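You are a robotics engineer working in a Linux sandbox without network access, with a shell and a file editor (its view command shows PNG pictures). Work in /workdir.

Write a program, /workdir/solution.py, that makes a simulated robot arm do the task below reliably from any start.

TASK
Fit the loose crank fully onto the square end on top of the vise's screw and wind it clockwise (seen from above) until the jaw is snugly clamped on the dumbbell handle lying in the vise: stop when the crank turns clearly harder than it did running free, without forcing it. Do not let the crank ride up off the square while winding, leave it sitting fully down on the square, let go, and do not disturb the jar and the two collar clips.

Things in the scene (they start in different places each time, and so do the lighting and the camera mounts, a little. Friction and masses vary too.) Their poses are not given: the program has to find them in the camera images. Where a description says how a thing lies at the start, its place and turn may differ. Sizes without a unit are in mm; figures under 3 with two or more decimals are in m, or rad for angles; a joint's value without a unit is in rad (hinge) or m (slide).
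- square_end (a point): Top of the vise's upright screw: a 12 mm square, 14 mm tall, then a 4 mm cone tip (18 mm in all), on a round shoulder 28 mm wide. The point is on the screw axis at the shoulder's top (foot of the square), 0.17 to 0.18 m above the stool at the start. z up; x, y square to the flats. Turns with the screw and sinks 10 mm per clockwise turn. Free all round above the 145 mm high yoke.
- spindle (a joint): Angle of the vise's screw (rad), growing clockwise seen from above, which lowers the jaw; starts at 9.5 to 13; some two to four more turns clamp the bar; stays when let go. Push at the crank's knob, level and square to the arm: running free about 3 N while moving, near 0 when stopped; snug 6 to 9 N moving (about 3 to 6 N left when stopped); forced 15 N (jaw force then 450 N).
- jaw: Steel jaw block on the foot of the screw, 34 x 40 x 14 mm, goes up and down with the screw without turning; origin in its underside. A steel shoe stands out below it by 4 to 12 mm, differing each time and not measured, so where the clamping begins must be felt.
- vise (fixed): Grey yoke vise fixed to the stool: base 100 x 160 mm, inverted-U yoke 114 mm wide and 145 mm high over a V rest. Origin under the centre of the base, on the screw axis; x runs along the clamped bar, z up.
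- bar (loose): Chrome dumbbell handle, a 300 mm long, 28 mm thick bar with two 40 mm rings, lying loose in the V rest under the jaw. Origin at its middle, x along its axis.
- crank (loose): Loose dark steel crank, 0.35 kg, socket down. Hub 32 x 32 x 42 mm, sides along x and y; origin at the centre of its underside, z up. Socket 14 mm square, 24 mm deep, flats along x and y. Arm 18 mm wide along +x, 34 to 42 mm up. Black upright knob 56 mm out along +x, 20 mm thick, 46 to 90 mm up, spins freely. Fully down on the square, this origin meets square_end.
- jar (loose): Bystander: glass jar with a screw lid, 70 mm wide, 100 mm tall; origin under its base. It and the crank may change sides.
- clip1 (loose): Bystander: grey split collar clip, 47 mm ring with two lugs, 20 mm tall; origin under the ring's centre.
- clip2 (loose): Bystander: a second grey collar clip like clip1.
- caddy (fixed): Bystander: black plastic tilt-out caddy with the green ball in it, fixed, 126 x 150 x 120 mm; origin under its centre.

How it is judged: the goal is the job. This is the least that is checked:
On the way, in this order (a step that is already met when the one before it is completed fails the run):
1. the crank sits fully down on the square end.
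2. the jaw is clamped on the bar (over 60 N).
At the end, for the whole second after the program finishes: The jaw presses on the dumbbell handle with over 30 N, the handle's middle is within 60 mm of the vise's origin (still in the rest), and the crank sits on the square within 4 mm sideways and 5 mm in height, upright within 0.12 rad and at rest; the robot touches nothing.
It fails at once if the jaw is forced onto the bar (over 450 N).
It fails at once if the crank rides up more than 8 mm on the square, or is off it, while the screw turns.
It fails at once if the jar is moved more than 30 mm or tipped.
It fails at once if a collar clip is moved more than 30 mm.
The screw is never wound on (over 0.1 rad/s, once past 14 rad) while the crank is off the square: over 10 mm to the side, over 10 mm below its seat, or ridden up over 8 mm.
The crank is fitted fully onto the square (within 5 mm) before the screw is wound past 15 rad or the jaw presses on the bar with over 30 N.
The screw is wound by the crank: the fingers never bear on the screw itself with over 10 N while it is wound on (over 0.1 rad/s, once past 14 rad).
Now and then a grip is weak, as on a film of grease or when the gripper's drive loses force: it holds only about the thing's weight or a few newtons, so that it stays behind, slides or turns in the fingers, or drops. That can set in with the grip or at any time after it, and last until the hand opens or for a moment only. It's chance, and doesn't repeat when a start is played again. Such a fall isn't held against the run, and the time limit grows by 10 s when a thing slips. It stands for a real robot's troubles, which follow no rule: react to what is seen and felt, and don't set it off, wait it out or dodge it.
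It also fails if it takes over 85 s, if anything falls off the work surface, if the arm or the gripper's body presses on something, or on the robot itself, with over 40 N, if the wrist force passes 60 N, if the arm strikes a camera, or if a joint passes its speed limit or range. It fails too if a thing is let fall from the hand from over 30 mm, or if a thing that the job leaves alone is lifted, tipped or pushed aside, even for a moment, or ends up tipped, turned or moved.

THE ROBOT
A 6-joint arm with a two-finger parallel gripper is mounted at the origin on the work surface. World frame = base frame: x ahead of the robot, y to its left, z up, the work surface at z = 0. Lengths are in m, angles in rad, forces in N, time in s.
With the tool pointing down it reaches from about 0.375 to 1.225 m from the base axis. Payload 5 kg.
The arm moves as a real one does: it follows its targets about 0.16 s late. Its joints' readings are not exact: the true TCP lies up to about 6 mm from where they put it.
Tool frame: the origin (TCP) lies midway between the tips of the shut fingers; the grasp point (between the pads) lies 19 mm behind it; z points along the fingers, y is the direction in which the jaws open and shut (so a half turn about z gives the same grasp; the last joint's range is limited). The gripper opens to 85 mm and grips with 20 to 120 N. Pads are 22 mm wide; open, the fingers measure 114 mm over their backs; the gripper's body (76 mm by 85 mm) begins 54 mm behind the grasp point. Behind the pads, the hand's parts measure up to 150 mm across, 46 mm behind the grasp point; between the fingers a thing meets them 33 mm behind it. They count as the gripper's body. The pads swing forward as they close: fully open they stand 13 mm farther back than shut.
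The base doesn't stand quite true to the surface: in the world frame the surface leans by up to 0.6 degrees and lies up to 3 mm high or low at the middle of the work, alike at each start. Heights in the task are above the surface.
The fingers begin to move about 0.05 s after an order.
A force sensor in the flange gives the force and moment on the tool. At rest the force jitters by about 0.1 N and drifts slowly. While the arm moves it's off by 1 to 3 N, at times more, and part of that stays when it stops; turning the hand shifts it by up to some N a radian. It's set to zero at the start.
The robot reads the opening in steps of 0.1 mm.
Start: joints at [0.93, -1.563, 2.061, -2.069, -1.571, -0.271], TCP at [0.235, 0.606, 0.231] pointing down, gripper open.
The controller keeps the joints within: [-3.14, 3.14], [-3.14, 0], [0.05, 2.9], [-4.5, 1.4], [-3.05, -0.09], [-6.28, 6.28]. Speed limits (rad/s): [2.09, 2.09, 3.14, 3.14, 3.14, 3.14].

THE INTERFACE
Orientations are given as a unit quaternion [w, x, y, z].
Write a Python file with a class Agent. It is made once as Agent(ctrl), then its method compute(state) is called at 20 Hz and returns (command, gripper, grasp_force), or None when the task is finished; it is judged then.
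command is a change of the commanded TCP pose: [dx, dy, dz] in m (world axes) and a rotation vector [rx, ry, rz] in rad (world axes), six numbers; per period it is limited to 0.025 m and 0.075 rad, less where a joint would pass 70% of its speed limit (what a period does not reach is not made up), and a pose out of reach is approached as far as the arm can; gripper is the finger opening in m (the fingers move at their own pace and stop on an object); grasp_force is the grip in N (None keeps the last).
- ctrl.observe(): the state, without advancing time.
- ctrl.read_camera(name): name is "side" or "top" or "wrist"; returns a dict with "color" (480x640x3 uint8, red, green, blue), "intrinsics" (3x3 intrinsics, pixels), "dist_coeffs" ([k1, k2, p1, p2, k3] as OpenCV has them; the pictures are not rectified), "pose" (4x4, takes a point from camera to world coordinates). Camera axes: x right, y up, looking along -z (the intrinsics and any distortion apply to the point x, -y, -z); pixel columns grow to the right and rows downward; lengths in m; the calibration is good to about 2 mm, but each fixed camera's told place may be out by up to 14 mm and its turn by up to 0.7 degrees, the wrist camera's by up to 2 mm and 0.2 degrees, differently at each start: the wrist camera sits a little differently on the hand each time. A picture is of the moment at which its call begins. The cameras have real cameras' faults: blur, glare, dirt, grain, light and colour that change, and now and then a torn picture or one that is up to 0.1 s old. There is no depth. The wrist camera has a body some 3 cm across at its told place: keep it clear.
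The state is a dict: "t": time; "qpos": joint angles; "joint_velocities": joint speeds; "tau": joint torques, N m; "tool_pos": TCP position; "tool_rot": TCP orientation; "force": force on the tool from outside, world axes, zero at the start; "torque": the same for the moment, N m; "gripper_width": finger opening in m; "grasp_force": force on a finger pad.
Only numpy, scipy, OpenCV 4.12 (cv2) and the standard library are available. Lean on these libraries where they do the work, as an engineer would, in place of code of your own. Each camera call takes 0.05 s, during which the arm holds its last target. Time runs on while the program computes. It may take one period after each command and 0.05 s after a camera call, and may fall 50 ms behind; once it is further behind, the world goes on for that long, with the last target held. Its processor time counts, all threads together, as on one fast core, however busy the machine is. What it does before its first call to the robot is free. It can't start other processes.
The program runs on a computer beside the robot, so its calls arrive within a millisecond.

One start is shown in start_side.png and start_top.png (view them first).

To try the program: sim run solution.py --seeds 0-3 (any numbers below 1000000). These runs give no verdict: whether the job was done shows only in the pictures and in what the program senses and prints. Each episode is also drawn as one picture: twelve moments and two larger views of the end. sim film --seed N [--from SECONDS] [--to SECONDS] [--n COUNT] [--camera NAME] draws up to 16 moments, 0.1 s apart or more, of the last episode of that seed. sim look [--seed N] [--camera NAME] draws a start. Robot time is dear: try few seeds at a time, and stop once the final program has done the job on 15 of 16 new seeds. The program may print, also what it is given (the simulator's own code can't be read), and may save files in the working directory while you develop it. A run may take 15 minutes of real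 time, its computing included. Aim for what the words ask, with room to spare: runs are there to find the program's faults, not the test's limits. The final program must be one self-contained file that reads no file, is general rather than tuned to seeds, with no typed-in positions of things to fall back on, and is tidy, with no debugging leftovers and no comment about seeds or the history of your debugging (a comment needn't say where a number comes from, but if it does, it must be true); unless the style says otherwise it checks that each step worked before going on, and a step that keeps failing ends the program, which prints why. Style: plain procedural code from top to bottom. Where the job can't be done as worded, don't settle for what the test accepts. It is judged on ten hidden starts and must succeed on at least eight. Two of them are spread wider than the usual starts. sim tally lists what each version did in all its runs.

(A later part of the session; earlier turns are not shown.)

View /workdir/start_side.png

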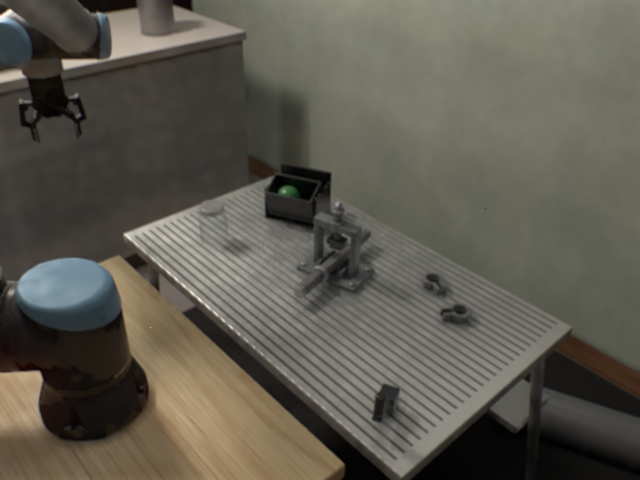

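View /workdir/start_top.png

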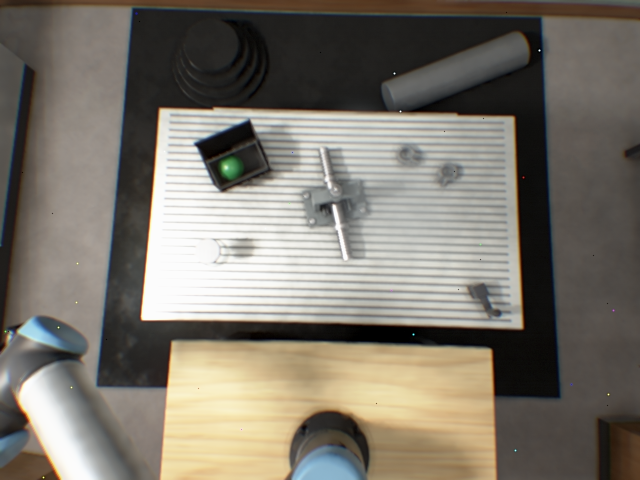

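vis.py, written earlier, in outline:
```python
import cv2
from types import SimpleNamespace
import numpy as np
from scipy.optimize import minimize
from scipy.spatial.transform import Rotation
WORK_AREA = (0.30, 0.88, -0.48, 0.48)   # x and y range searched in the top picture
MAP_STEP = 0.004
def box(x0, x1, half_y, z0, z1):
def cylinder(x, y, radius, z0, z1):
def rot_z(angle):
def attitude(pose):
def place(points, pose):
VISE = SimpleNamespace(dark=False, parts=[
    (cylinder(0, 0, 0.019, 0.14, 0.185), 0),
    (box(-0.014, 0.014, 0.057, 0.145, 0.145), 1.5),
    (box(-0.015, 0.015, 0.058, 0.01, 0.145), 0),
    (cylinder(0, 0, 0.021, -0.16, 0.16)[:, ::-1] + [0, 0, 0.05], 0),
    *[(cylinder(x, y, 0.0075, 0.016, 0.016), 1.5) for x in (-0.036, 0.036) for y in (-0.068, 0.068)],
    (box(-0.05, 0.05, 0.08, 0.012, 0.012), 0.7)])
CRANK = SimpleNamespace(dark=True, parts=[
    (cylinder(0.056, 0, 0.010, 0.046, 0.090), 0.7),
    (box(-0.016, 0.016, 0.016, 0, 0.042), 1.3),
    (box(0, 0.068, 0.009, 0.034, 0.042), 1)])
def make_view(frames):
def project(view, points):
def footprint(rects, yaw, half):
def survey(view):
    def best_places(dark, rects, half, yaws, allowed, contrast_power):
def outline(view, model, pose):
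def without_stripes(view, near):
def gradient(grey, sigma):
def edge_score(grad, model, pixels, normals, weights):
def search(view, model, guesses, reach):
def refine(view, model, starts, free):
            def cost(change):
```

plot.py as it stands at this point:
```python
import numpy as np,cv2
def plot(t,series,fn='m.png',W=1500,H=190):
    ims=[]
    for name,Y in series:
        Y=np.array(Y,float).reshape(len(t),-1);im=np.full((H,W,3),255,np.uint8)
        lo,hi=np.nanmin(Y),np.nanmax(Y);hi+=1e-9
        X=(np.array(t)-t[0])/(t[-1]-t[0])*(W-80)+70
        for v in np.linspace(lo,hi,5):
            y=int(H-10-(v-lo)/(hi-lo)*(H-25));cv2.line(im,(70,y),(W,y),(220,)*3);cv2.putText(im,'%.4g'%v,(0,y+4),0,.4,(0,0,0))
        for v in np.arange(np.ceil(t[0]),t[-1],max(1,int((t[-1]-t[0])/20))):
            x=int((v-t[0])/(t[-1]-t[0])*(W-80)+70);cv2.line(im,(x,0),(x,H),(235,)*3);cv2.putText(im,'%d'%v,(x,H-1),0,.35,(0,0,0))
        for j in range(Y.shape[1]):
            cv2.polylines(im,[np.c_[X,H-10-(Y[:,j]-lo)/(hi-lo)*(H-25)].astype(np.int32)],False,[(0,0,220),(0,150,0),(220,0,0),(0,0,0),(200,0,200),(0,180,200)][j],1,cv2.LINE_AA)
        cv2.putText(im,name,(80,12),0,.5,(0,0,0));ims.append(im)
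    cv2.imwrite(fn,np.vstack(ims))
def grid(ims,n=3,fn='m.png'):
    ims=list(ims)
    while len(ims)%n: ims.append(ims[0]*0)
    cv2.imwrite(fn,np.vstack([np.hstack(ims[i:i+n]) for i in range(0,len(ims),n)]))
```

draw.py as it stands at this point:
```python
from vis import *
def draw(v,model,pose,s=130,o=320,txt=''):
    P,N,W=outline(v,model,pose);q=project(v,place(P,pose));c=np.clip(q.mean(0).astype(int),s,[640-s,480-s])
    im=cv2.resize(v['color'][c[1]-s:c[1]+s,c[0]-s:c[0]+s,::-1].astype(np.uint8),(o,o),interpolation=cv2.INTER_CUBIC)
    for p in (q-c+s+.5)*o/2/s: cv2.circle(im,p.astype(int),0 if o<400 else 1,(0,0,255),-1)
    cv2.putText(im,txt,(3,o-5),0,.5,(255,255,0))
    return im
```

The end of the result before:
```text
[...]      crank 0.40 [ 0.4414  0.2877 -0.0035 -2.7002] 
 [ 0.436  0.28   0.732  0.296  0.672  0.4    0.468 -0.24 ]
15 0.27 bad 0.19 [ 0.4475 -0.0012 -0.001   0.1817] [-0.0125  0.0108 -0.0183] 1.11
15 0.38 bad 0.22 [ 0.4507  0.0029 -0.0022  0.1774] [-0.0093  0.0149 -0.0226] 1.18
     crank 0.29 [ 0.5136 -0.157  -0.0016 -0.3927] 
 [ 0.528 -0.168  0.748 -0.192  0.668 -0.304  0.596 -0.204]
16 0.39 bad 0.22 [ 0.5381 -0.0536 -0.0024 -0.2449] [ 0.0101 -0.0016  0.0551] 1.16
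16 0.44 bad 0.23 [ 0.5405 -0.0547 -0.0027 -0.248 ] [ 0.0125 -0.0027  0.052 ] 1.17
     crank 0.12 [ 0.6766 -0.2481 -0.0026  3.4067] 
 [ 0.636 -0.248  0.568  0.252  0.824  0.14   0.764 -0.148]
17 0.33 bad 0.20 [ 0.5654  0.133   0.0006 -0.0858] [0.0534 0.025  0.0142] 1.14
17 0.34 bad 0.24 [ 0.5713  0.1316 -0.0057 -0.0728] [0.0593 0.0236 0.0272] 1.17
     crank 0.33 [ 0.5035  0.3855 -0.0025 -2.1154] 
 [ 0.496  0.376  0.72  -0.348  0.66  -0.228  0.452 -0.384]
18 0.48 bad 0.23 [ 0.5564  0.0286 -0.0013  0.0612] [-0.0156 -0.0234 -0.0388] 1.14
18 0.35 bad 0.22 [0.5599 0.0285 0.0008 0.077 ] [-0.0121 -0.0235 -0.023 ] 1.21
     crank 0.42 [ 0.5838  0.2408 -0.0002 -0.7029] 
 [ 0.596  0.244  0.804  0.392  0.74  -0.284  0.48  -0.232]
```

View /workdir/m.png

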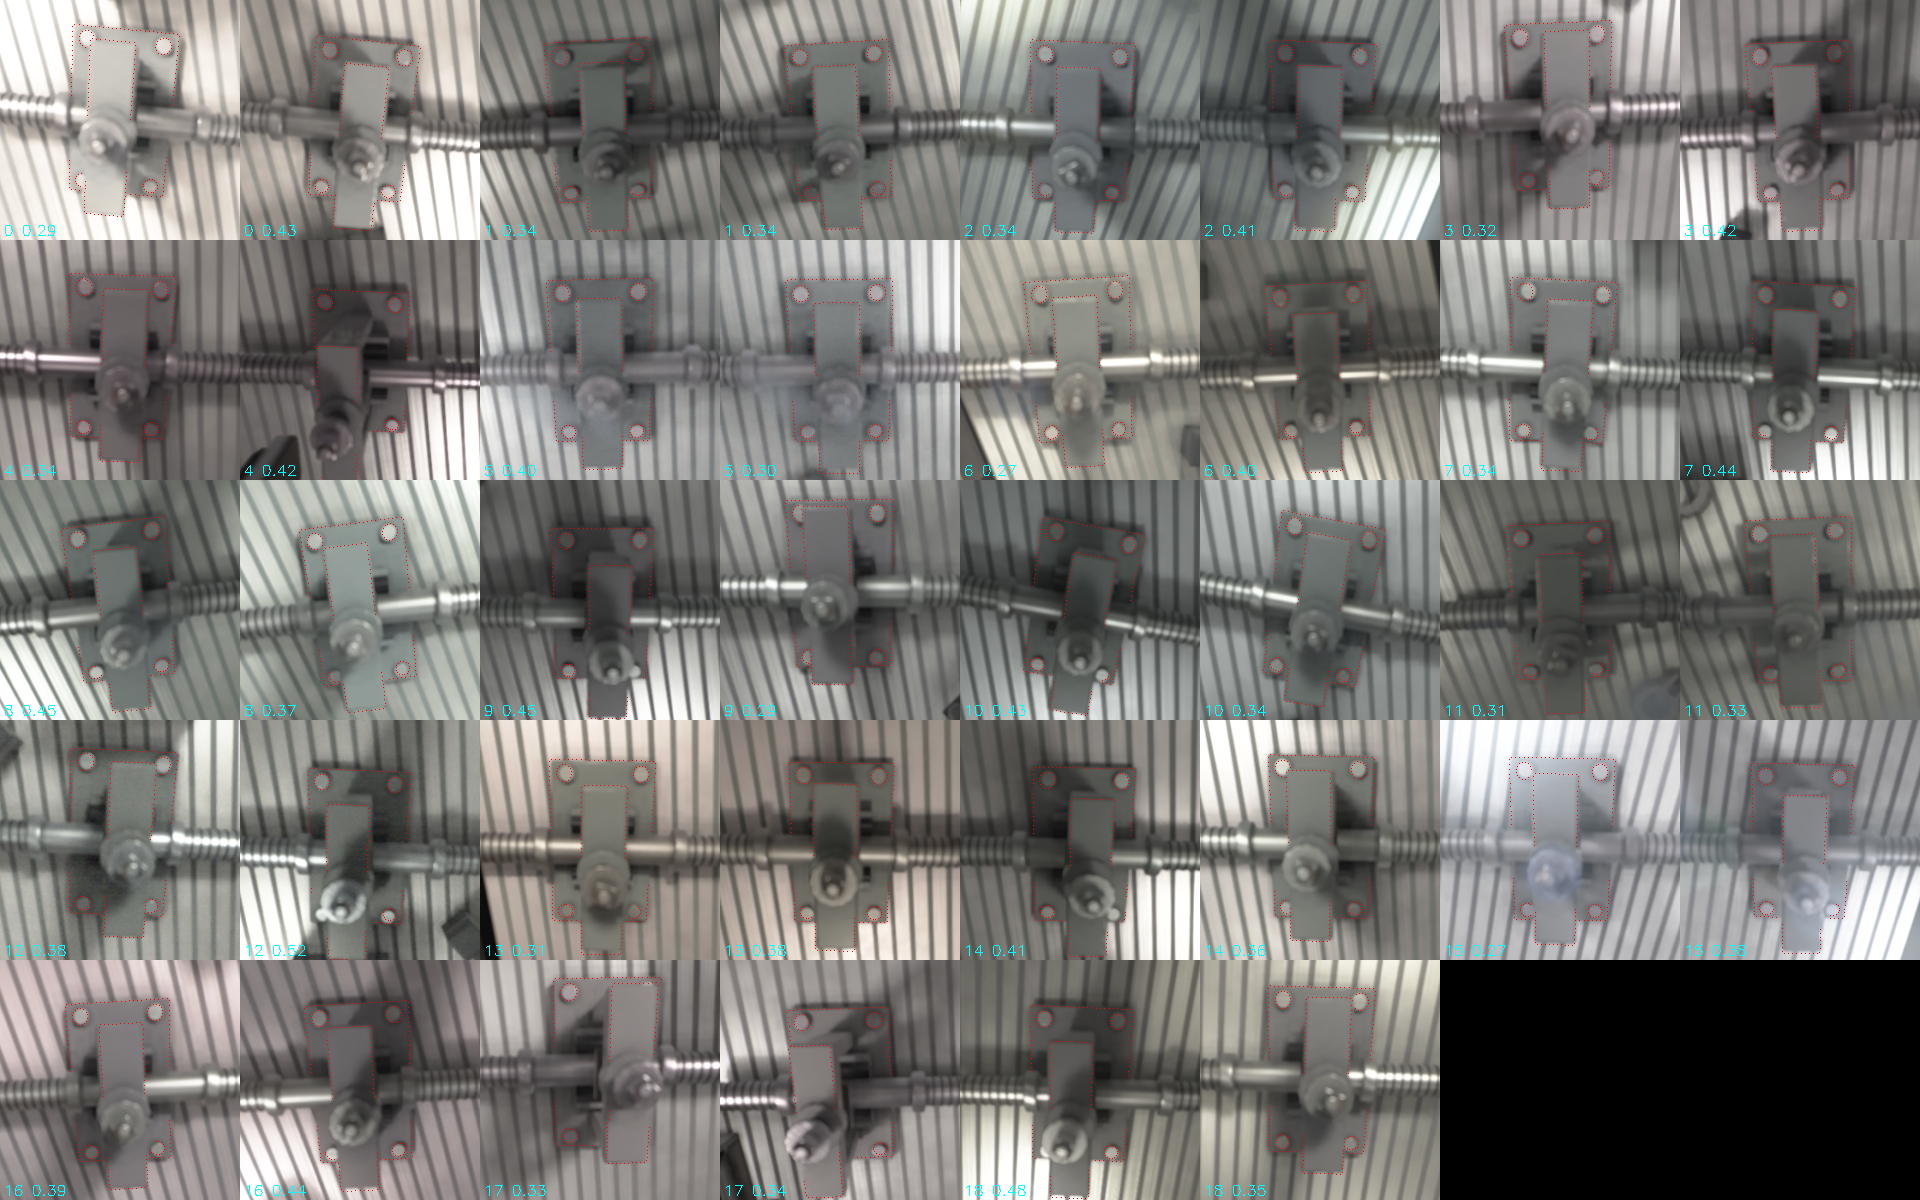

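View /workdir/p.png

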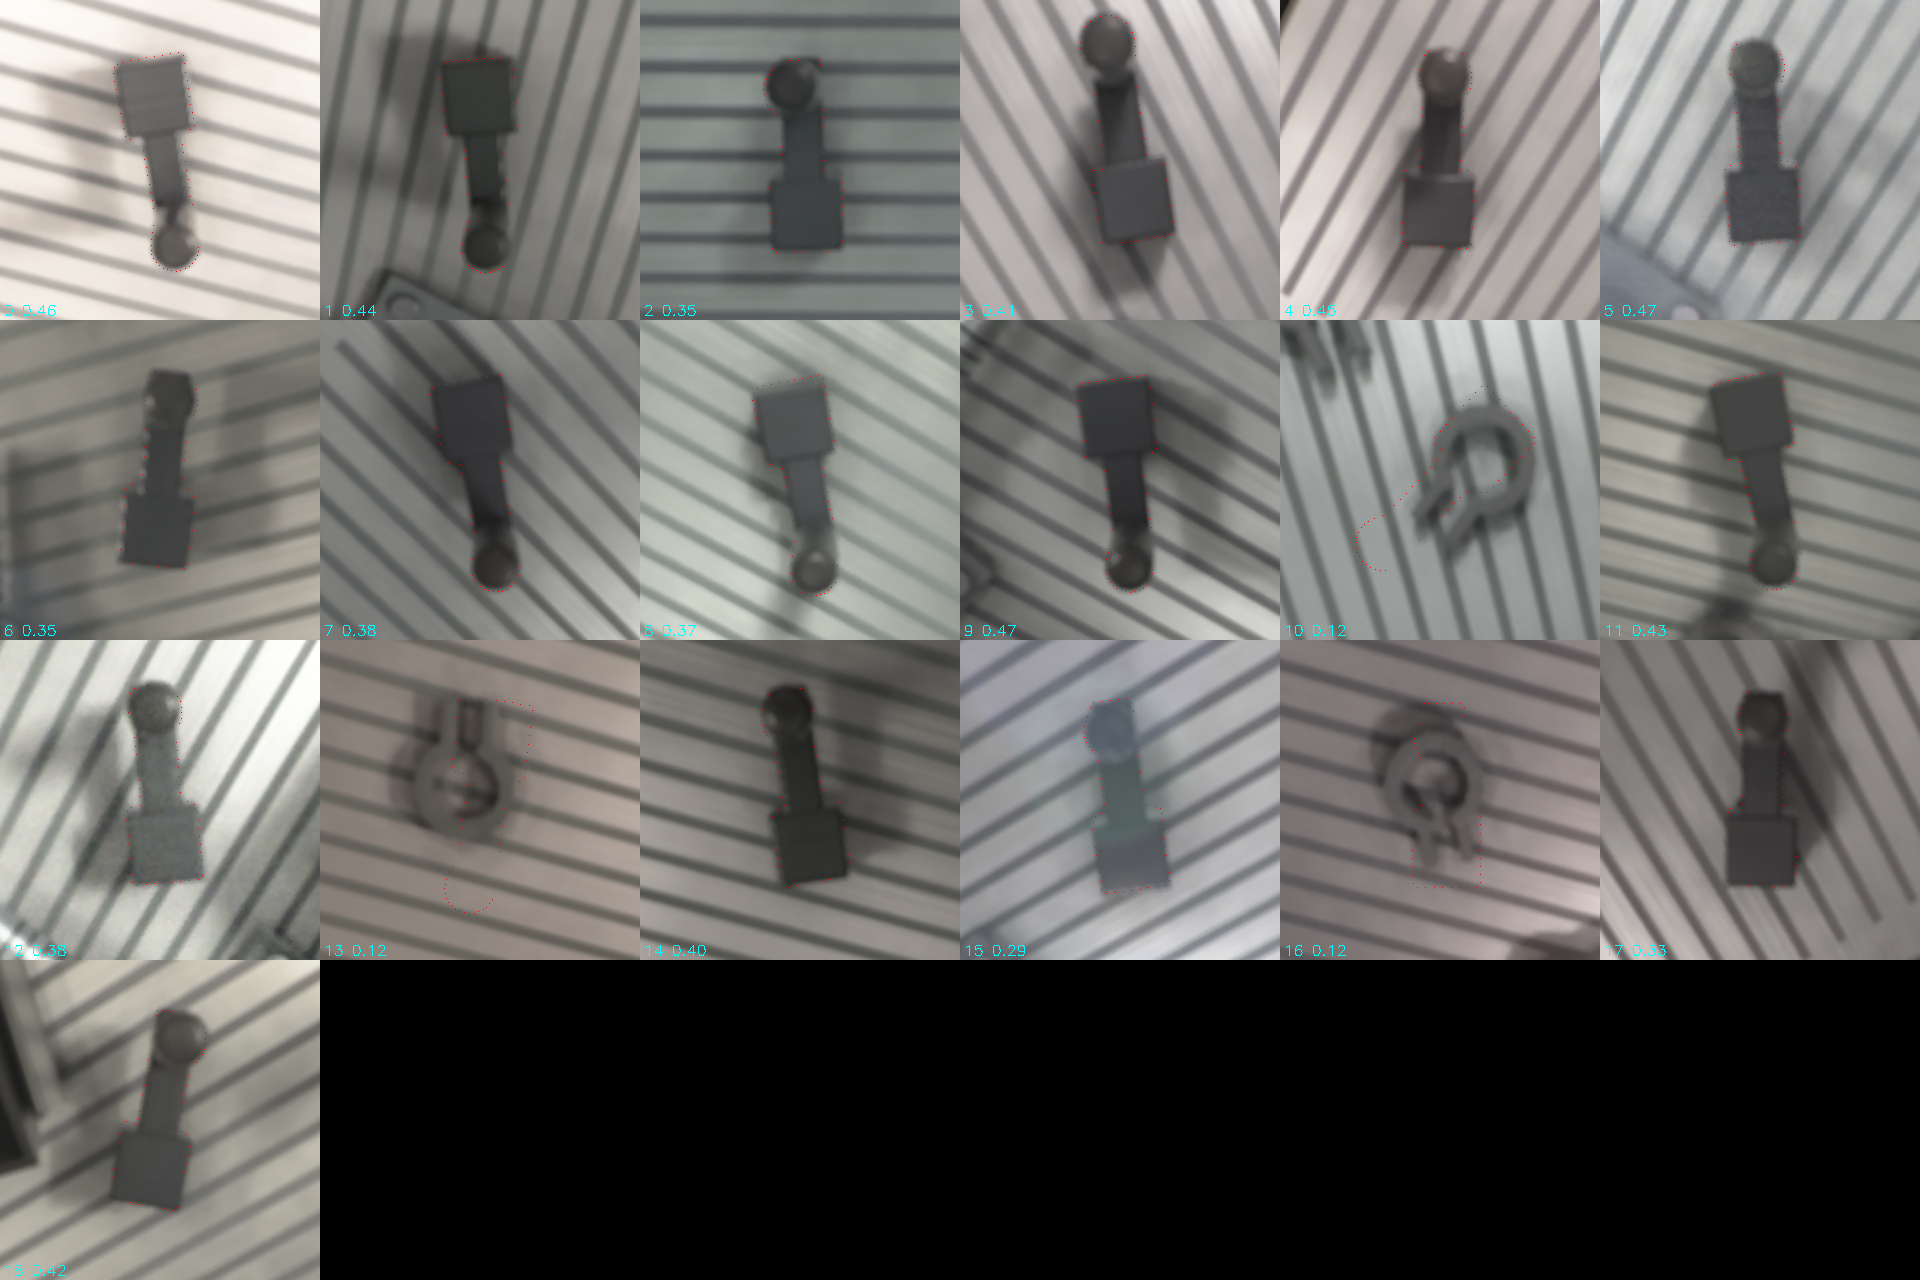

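```bash
cd /workdir; cat > t3.py <<'E'
from vis import *;from plot import *;from draw import *;import pickle,time,sys,cProfile
ims=[]
for k in (10,13,16,18):
    L,F=pickle.load(open(f'd/r{k}.pkl','rb'));ims.append(cv2.resize(F[0][2][0]['color'][90:340,120:540,::-1],None,fx=2.2,fy=2.2,interpolation=cv2.INTER_CUBIC))
grid(ims,2)
V,C=survey(make_view(F[0][2]));v=make_view(F[1][2])
cProfile.run("refine(v,VISE,search(v,VISE,turned(V[0],.42,.06),.06),[0,1,2,3])",sort='tottime')
g=lambda L,k,t:np.array([l[k] for l in L if t in l['tag']])
E
OMP_NUM_THREADS=1 python3 t3.py | head -14; python3 - <<'E'
import pickle,numpy as np
np.set_printoptions(precision=3,suppress=True,linewidth=150)
for k in (1,3):
  L,F=pickle.load(open(f'/workdir/d/r{k}.pkl','rb'))
  t0=[l['t'] for l in L if l['op']==0][0]
  for l in L:
    if t0-.4<l['t']<t0+2.4: print('%.2f z %.4f w %.4f gf %.1f'%(l['t'],l['tool_pos'][2],l['gripper_width'],l['grasp_force']),l['W'],l['force'])
  print()
E
```

View /workdir/m.png

```text
         118772 function calls (118575 primitive calls) in 0.337 seconds

   Ordered by: internal time

   ncalls  tottime  percall  cumtime  percall filename:lineno(function)
        1    0.109    0.109    0.268    0.268 vis.py:175(search)
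       21    0.047    0.002    0.094    0.004 vis.py:120(outline)
      552    0.043    0.000    0.043    0.000 {remap}
      552    0.043    0.000    0.094    0.000 vis.py:162(edge_score)
    25482    0.014    0.000    0.014    0.000 {pointPolygonTest}
      738    0.009    0.000    0.012    0.000 vis.py:29(attitude)
    31413    0.006    0.000    0.020    0.000 vis.py:138(<genexpr>)
      725    0.005    0.000    0.006    0.000 vis.py:64(project)
     1750    0.005    0.000    0.005    0.000 {method 'reduce' of 'numpy.ufunc' objects}
9.66 z 0.0079 w 0.0550 gf 0.0 [  3.859  -2.101 -11.003] [4.293 3.985 0.255]
9.71 z 0.0069 w 0.0550 gf 0.0 [ 2.208 -1.004 -5.744] [3.756 3.775 0.252]
9.76 z 0.0064 w 0.0550 gf 0.0 [ 1.228 -0.341 -2.633] [ 3.587  3.764 -0.236]
9.81 z 0.0061 w 0.0550 gf 0.0 [ 0.683  0.036 -1.014] [ 4.179  3.571 -0.053]
9.86 z 0.0060 w 0.0550 gf 0.0 [ 0.358  0.211 -0.149] [3.949 3.659 0.182]
9.91 z 0.0060 w 0.0550 gf 0.0 [0.241 0.297 0.224] [3.68  3.725 0.011]
9.96 z 0.0060 w 0.0550 gf 0.0 [0.14  0.39  0.434] [3.779 3.708 0.116]
10.01 z 0.0059 w 0.0550 gf 0.0 [0.075 0.363 0.474] [3.893 3.826 0.296]
10.06 z 0.0059 w 0.0550 gf 0.0 [0. 0. 0.] [3.804 4.028 0.044]
10.11 z 0.0059 w 0.0550 gf 0.0 [-0.074  0.009  0.185] [ 4.019  3.934 -0.055]
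10.16 z 0.0059 w 0.0491 gf 0.0 [-0.08   0.017  0.186] [ 3.914  4.022 -0.118]
10.21 z 0.0059 w 0.0417 gf 0.0 [-0.124  0.026  0.193] [ 3.98   3.778 -0.002]
10.26 z 0.0059 w 0.0343 gf 0.4 [-1.872 -0.507  1.856] [1.459 1.36  0.608]
10.31 z 0.0063 w 0.0312 gf 80.1 [ 5.354 -3.354 -2.952] [3.61  3.191 4.2  ]
10.36 z 0.0062 w 0.0312 gf 80.0 [ 0.413 -0.33   3.702] [4.068 3.239 3.986]
10.41 z 0.0062 w 0.0312 gf 80.0 [ 0.272 -0.318  3.775] [3.463 3.456 3.96 ]
10.46 z 0.0062 w 0.0312 gf 79.8 [ 0.438 -0.2    3.651] [3.727 3.528 2.81 ]
10.51 z 0.0062 w 0.0312 gf 80.0 [ 0.474 -0.368  3.072] [3.753 3.31  3.669]
10.56 z 0.0061 w 0.0318 gf 21.4 [ 0.089 -0.241 -0.437] [4.341 3.252 0.852]
10.61 z 0.0061 w 0.0318 gf 13.7 [ 1.106 -0.78  -1.868] [4.007 3.766 0.171]
10.66 z 0.0062 w 0.0318 gf 12.9 [ 1.231 -0.613 -4.093] [ 3.855  3.843 -1.003]
10.71 z 0.0066 w 0.0318 gf 12.7 [ 1.423 -0.585 -5.006] [ 3.79   4.01  -1.311]
10.76 z 0.0073 w 0.0318 gf 12.5 [ 1.592 -0.726 -5.105] [ 3.429  3.917 -1.533]
10.81 z 0.0083 w 0.0318 gf 12.1 [ 1.515 -0.715 -4.851] [ 3.578  3.602 -1.612]
10.86 z 0.0096 w 0.0318 gf 11.5 [ 1.082 -0.401 -3.295] [ 3.549  4.291 -1.276]
10.91 z 0.0111 w 0.0318 gf 10.9 [ 0.484 -0.114 -1.799] [ 3.142  4.67  -1.006]
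10.96 z 0.0127 w 0.0318 gf 10.3 [-0.342  0.273  0.331] [ 3.877  4.521 -0.977]
11.01 z 0.0142 w 0.0318 gf 9.8 [-0.983  0.579  1.755] [ 3.054  4.6   -0.871]
11.06 z 0.0154 w 0.0318 gf 9.3 [-1.295  0.694  2.605] [ 3.277  4.615 -0.693]
11.11 z 0.0164 w 0.0318 gf 11.9 [-1.456  0.848  2.783] [ 3.169  4.089 -1.347]
11.16 z 0.0171 w 0.0318 gf 12.6 [-1.34   0.853  2.477] [ 3.128  4.26  -0.945]
11.21 z 0.0175 w 0.0318 gf 12.7 [-0.847  0.55   1.19 ] [ 3.199  4.31  -1.175]
11.26 z 0.0177 w 0.0318 gf 12.7 [-0.343  0.336  0.061] [ 3.249  4.484 -0.893]
11.41 z 0.0179 w 0.0318 gf 12.7 [ 1.307 -0.454 -3.321] [ 3.186  4.626 -1.181]
11.46 z 0.0181 w 0.0318 gf 12.7 [  4.158  -2.244 -11.736] [ 3.495  4.522 -1.546]
11.51 z 0.0192 w 0.0318 gf 12.7 [  6.23   -3.611 -18.1  ] [ 3.937  4.788 -2.455]
11.56 z 0.0218 w 0.0317 gf 12.7 [  7.484  -4.388 -21.624] [ 3.109  4.354 -2.823]
11.61 z 0.0260 w 0.0317 gf 12.7 [  7.912  -4.684 -23.256] [ 3.351  4.616 -2.697]
11.66 z 0.0321 w 0.0317 gf 12.7 [  7.717  -4.838 -23.496] [ 4.006  5.231 -2.999]
11.71 z 0.0401 w 0.0315 gf 12.7 [  6.977  -4.861 -23.282] [ 3.824  4.813 -2.584]
11.76 z 0.0501 w 0.0264 gf 0.0 [  5.119  -3.997 -18.256] [ 3.417  5.384 -2.292]
11.81 z 0.0619 w 0.0183 gf 0.0 [  2.805  -2.038 -10.969] [ 3.812  3.954 -0.189]
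11.86 z 0.0748 w 0.0103 gf 0.0 [ 0.32  -0.484 -5.05 ] [ 2.816  3.234 -0.562]
11.91 z 0.0884 w 0.0022 gf 0.0 [-1.242  0.518 -1.612] [2.113 3.371 0.409]
11.96 z 0.1022 w 0.0001 gf 0.0 [-2.265  1.079  0.096] [3.269 3.607 1.029]
12.01 z 0.1162 w 0.0000 gf 0.0 [-2.823  1.389  0.935] [3.43  2.837 0.623]
12.06 z 0.1303 w 0.0000 gf 0.0 [-3.156  1.576  1.279] [ 2.363  3.984 -0.418]
12.11 z 0.1444 w 0.0000 gf 0.0 [-3.33   1.728  1.431] [ 3.44   3.942 -0.716]
12.16 z 0.1585 w 0.0000 gf 0.0 [-4.049  2.039  2.828] [2.751 4.851 0.868]
12.21 z 0.1724 w 0.0000 gf 0.0 [-5.699  3.115  7.963] [2.303 4.216 0.444]
12.26 z 0.1855 w 0.0000 gf 0.0 [-6.595  3.734 11.469] [3.868 5.59  0.481]
12.31 z 0.1971 w 0.0000 gf 0.0 [-6.812  3.934 13.236] [2.303 4.013 0.743]
12.36 z 0.2071 w 0.0000 gf 0.0 [-6.618  3.833 13.856] [3.973 4.181 1.482]
12.41 z 0.2151 w 0.0000 gf 0.0 [-6.183  3.65  14.007] [3.249 4.009 0.198]

11.42 z 0.0099 w 0.0550 gf 0.0 [ 3.318  0.717 -7.448] [-0.22  -0.475 -0.851]
11.47 z 0.0094 w 0.0550 gf 0.0 [ 1.816  0.463 -3.625] [-0.636  0.012 -1.116]
11.52 z 0.0092 w 0.0550 gf 0.0 [ 1.003  0.282 -1.668] [-0.301 -0.028 -1.254]
11.57 z 0.0090 w 0.0550 gf 0.0 [ 0.625  0.242 -0.683] [-0.78  -0.029 -0.905]
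11.62 z 0.0090 w 0.0550 gf 0.0 [ 0.336  0.17  -0.077] [-0.589 -0.351 -0.641]
11.67 z 0.0090 w 0.0550 gf 0.0 [0.274 0.151 0.163] [-0.458 -0.093 -0.997]
11.72 z 0.0090 w 0.0550 gf 0.0 [0.268 0.18  0.361] [-0.569  0.11  -0.951]
11.77 z 0.0089 w 0.0550 gf 0.0 [0. 0. 0.] [-0.589 -0.373 -0.87 ]
11.82 z 0.0089 w 0.0550 gf 0.0 [-0.126 -0.039  0.243] [-0.618 -0.226 -1.15 ]
11.87 z 0.0089 w 0.0491 gf 0.0 [-0.075 -0.012  0.232] [-0.531 -0.435 -1.172]
11.92 z 0.0089 w 0.0417 gf 0.0 [-0.081 -0.019  0.138] [-0.383 -0.1   -0.978]
11.97 z 0.0089 w 0.0343 gf 0.0 [-0.101 -0.059  0.221] [-0.644 -0.312 -0.966]
12.02 z 0.0092 w 0.0312 gf 80.4 [ 5.083  0.54  -4.677] [-0.309  0.229  3.123]
12.07 z 0.0091 w 0.0312 gf 80.2 [0.184 0.203 2.733] [-0.282 -0.097  2.066]
12.12 z 0.0091 w 0.0312 gf 80.2 [0.355 0.054 2.843] [-0.314  0.243  1.899]
12.17 z 0.0091 w 0.0312 gf 80.2 [0.275 0.097 2.889] [-0.162 -0.234  1.628]
12.22 z 0.0091 w 0.0312 gf 80.2 [0.347 0.132 2.902] [-0.478 -0.     1.602]
12.27 z 0.0091 w 0.0312 gf 80.2 [0.573 0.161 2.31 ] [-0.642  0.08   1.773]
12.32 z 0.0092 w 0.0312 gf 80.2 [ 1.816  0.276 -1.37 ] [ 0.108  0.073 -0.84 ]
12.37 z 0.0092 w 0.0312 gf 79.6 [ 1.795  0.288 -6.227] [-0.739 -0.322 -4.334]
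12.42 z 0.0095 w 0.0312 gf 79.6 [ 1.327  0.234 -8.53 ] [-0.512 -0.167 -4.735]
12.47 z 0.0101 w 0.0312 gf 79.6 [ 1.852  0.402 -8.6  ] [-0.806 -0.516 -5.008]
12.52 z 0.0112 w 0.0312 gf 79.6 [ 1.751  0.293 -8.119] [-0.584 -0.267 -4.975]
12.57 z 0.0125 w 0.0312 gf 79.6 [ 1.128  0.203 -6.446] [ 0.128  0.107 -4.827]
12.62 z 0.0140 w 0.0312 gf 79.6 [ 0.413  0.101 -4.594] [ 0.371 -0.129 -5.236]
12.67 z 0.0155 w 0.0312 gf 79.6 [-0.652 -0.151 -2.143] [-0.306 -0.322 -4.678]
12.72 z 0.0170 w 0.0312 gf 79.6 [-1.335 -0.248 -0.313] [-0.506 -0.052 -4.501]
12.77 z 0.0183 w 0.0312 gf 79.6 [-1.71  -0.377  0.662] [-0.383 -0.57  -4.243]
12.82 z 0.0193 w 0.0312 gf 79.6 [-1.972 -0.385  1.172] [-0.743 -0.144 -4.292]
12.87 z 0.0199 w 0.0312 gf 79.6 [-1.841 -0.313  0.917] [-0.653 -0.082 -4.204]
12.92 z 0.0203 w 0.0312 gf 79.6 [-1.251 -0.302 -0.697] [ 0.055  0.168 -4.561]
12.97 z 0.0205 w 0.0312 gf 79.6 [-0.799 -0.155 -1.987] [-0.389 -0.112 -5.015]
13.12 z 0.0207 w 0.0312 gf 79.6 [ 1.398  0.437 -6.559] [-0.7    0.123 -5.123]
13.17 z 0.0210 w 0.0312 gf 79.6 [  5.733   1.276 -17.511] [-0.545  0.105 -5.388]
13.22 z 0.0222 w 0.0312 gf 79.6 [  8.996   1.855 -25.517] [-0.44  -0.411 -5.752]
13.27 z 0.0249 w 0.0312 gf 79.6 [ 10.786   2.179 -30.02 ] [-1.087 -0.736 -6.903]
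13.32 z 0.0293 w 0.0312 gf 79.5 [ 11.64    2.332 -31.892] [-0.956 -1.106 -5.342]
13.37 z 0.0357 w 0.0312 gf 79.5 [ 11.715   2.387 -32.112] [ 0.754 -0.965 -5.064]
13.42 z 0.0442 w 0.0312 gf 79.5 [ 11.219   2.258 -31.369] [-0.834 -0.997 -5.544]
13.47 z 0.0548 w 0.0312 gf 79.5 [  9.035   1.634 -27.105] [ 1.033 -0.391 -5.902]
13.52 z 0.0672 w 0.0312 gf 79.5 [  4.111   0.683 -16.661] [-0.271 -0.84  -7.019]
13.57 z 0.0808 w 0.0312 gf 79.5 [ 0.388 -0.119 -9.053] [-1.398 -0.812 -7.507]
13.62 z 0.0951 w 0.0312 gf 79.5 [-2.097 -0.645 -4.663] [-0.31  -1.29  -6.081]
13.67 z 0.1097 w 0.0312 gf 79.5 [-3.549 -0.97  -2.514] [-0.453 -1.093 -4.746]
13.72 z 0.1244 w 0.0312 gf 79.5 [-4.424 -1.15  -1.587] [-1.29  -1.097 -5.16 ]
13.77 z 0.1393 w 0.0312 gf 79.5 [-4.838 -1.294 -1.2  ] [-1.243 -1.718 -2.891]
13.82 z 0.1542 w 0.0312 gf 79.5 [-6.018 -1.648  0.664] [ 0.51  -1.825 -4.599]
13.87 z 0.1688 w 0.0312 gf 79.5 [-8.546 -2.12   6.58 ] [-0.85  -1.288 -4.054]
13.92 z 0.1826 w 0.0312 gf 79.5 [-9.953 -2.438 10.553] [ 0.563  0.011 -3.802]
13.97 z 0.1949 w 0.0312 gf 79.5 [-10.207  -2.419  12.382] [-0.724 -0.324 -4.033]
14.02 z 0.2054 w 0.0312 gf 79.5 [-9.792 -2.27  12.88 ] [-0.828  0.309 -2.311]
14.07 z 0.2140 w 0.0312 gf 79.5 [-9.168 -2.092 12.901] [-2.26  -0.122 -2.876]
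14.12 z 0.2204 w 0.0312 gf 79.5 [-7.905 -1.205 12.549] [-1.229  0.182 -3.301]
```

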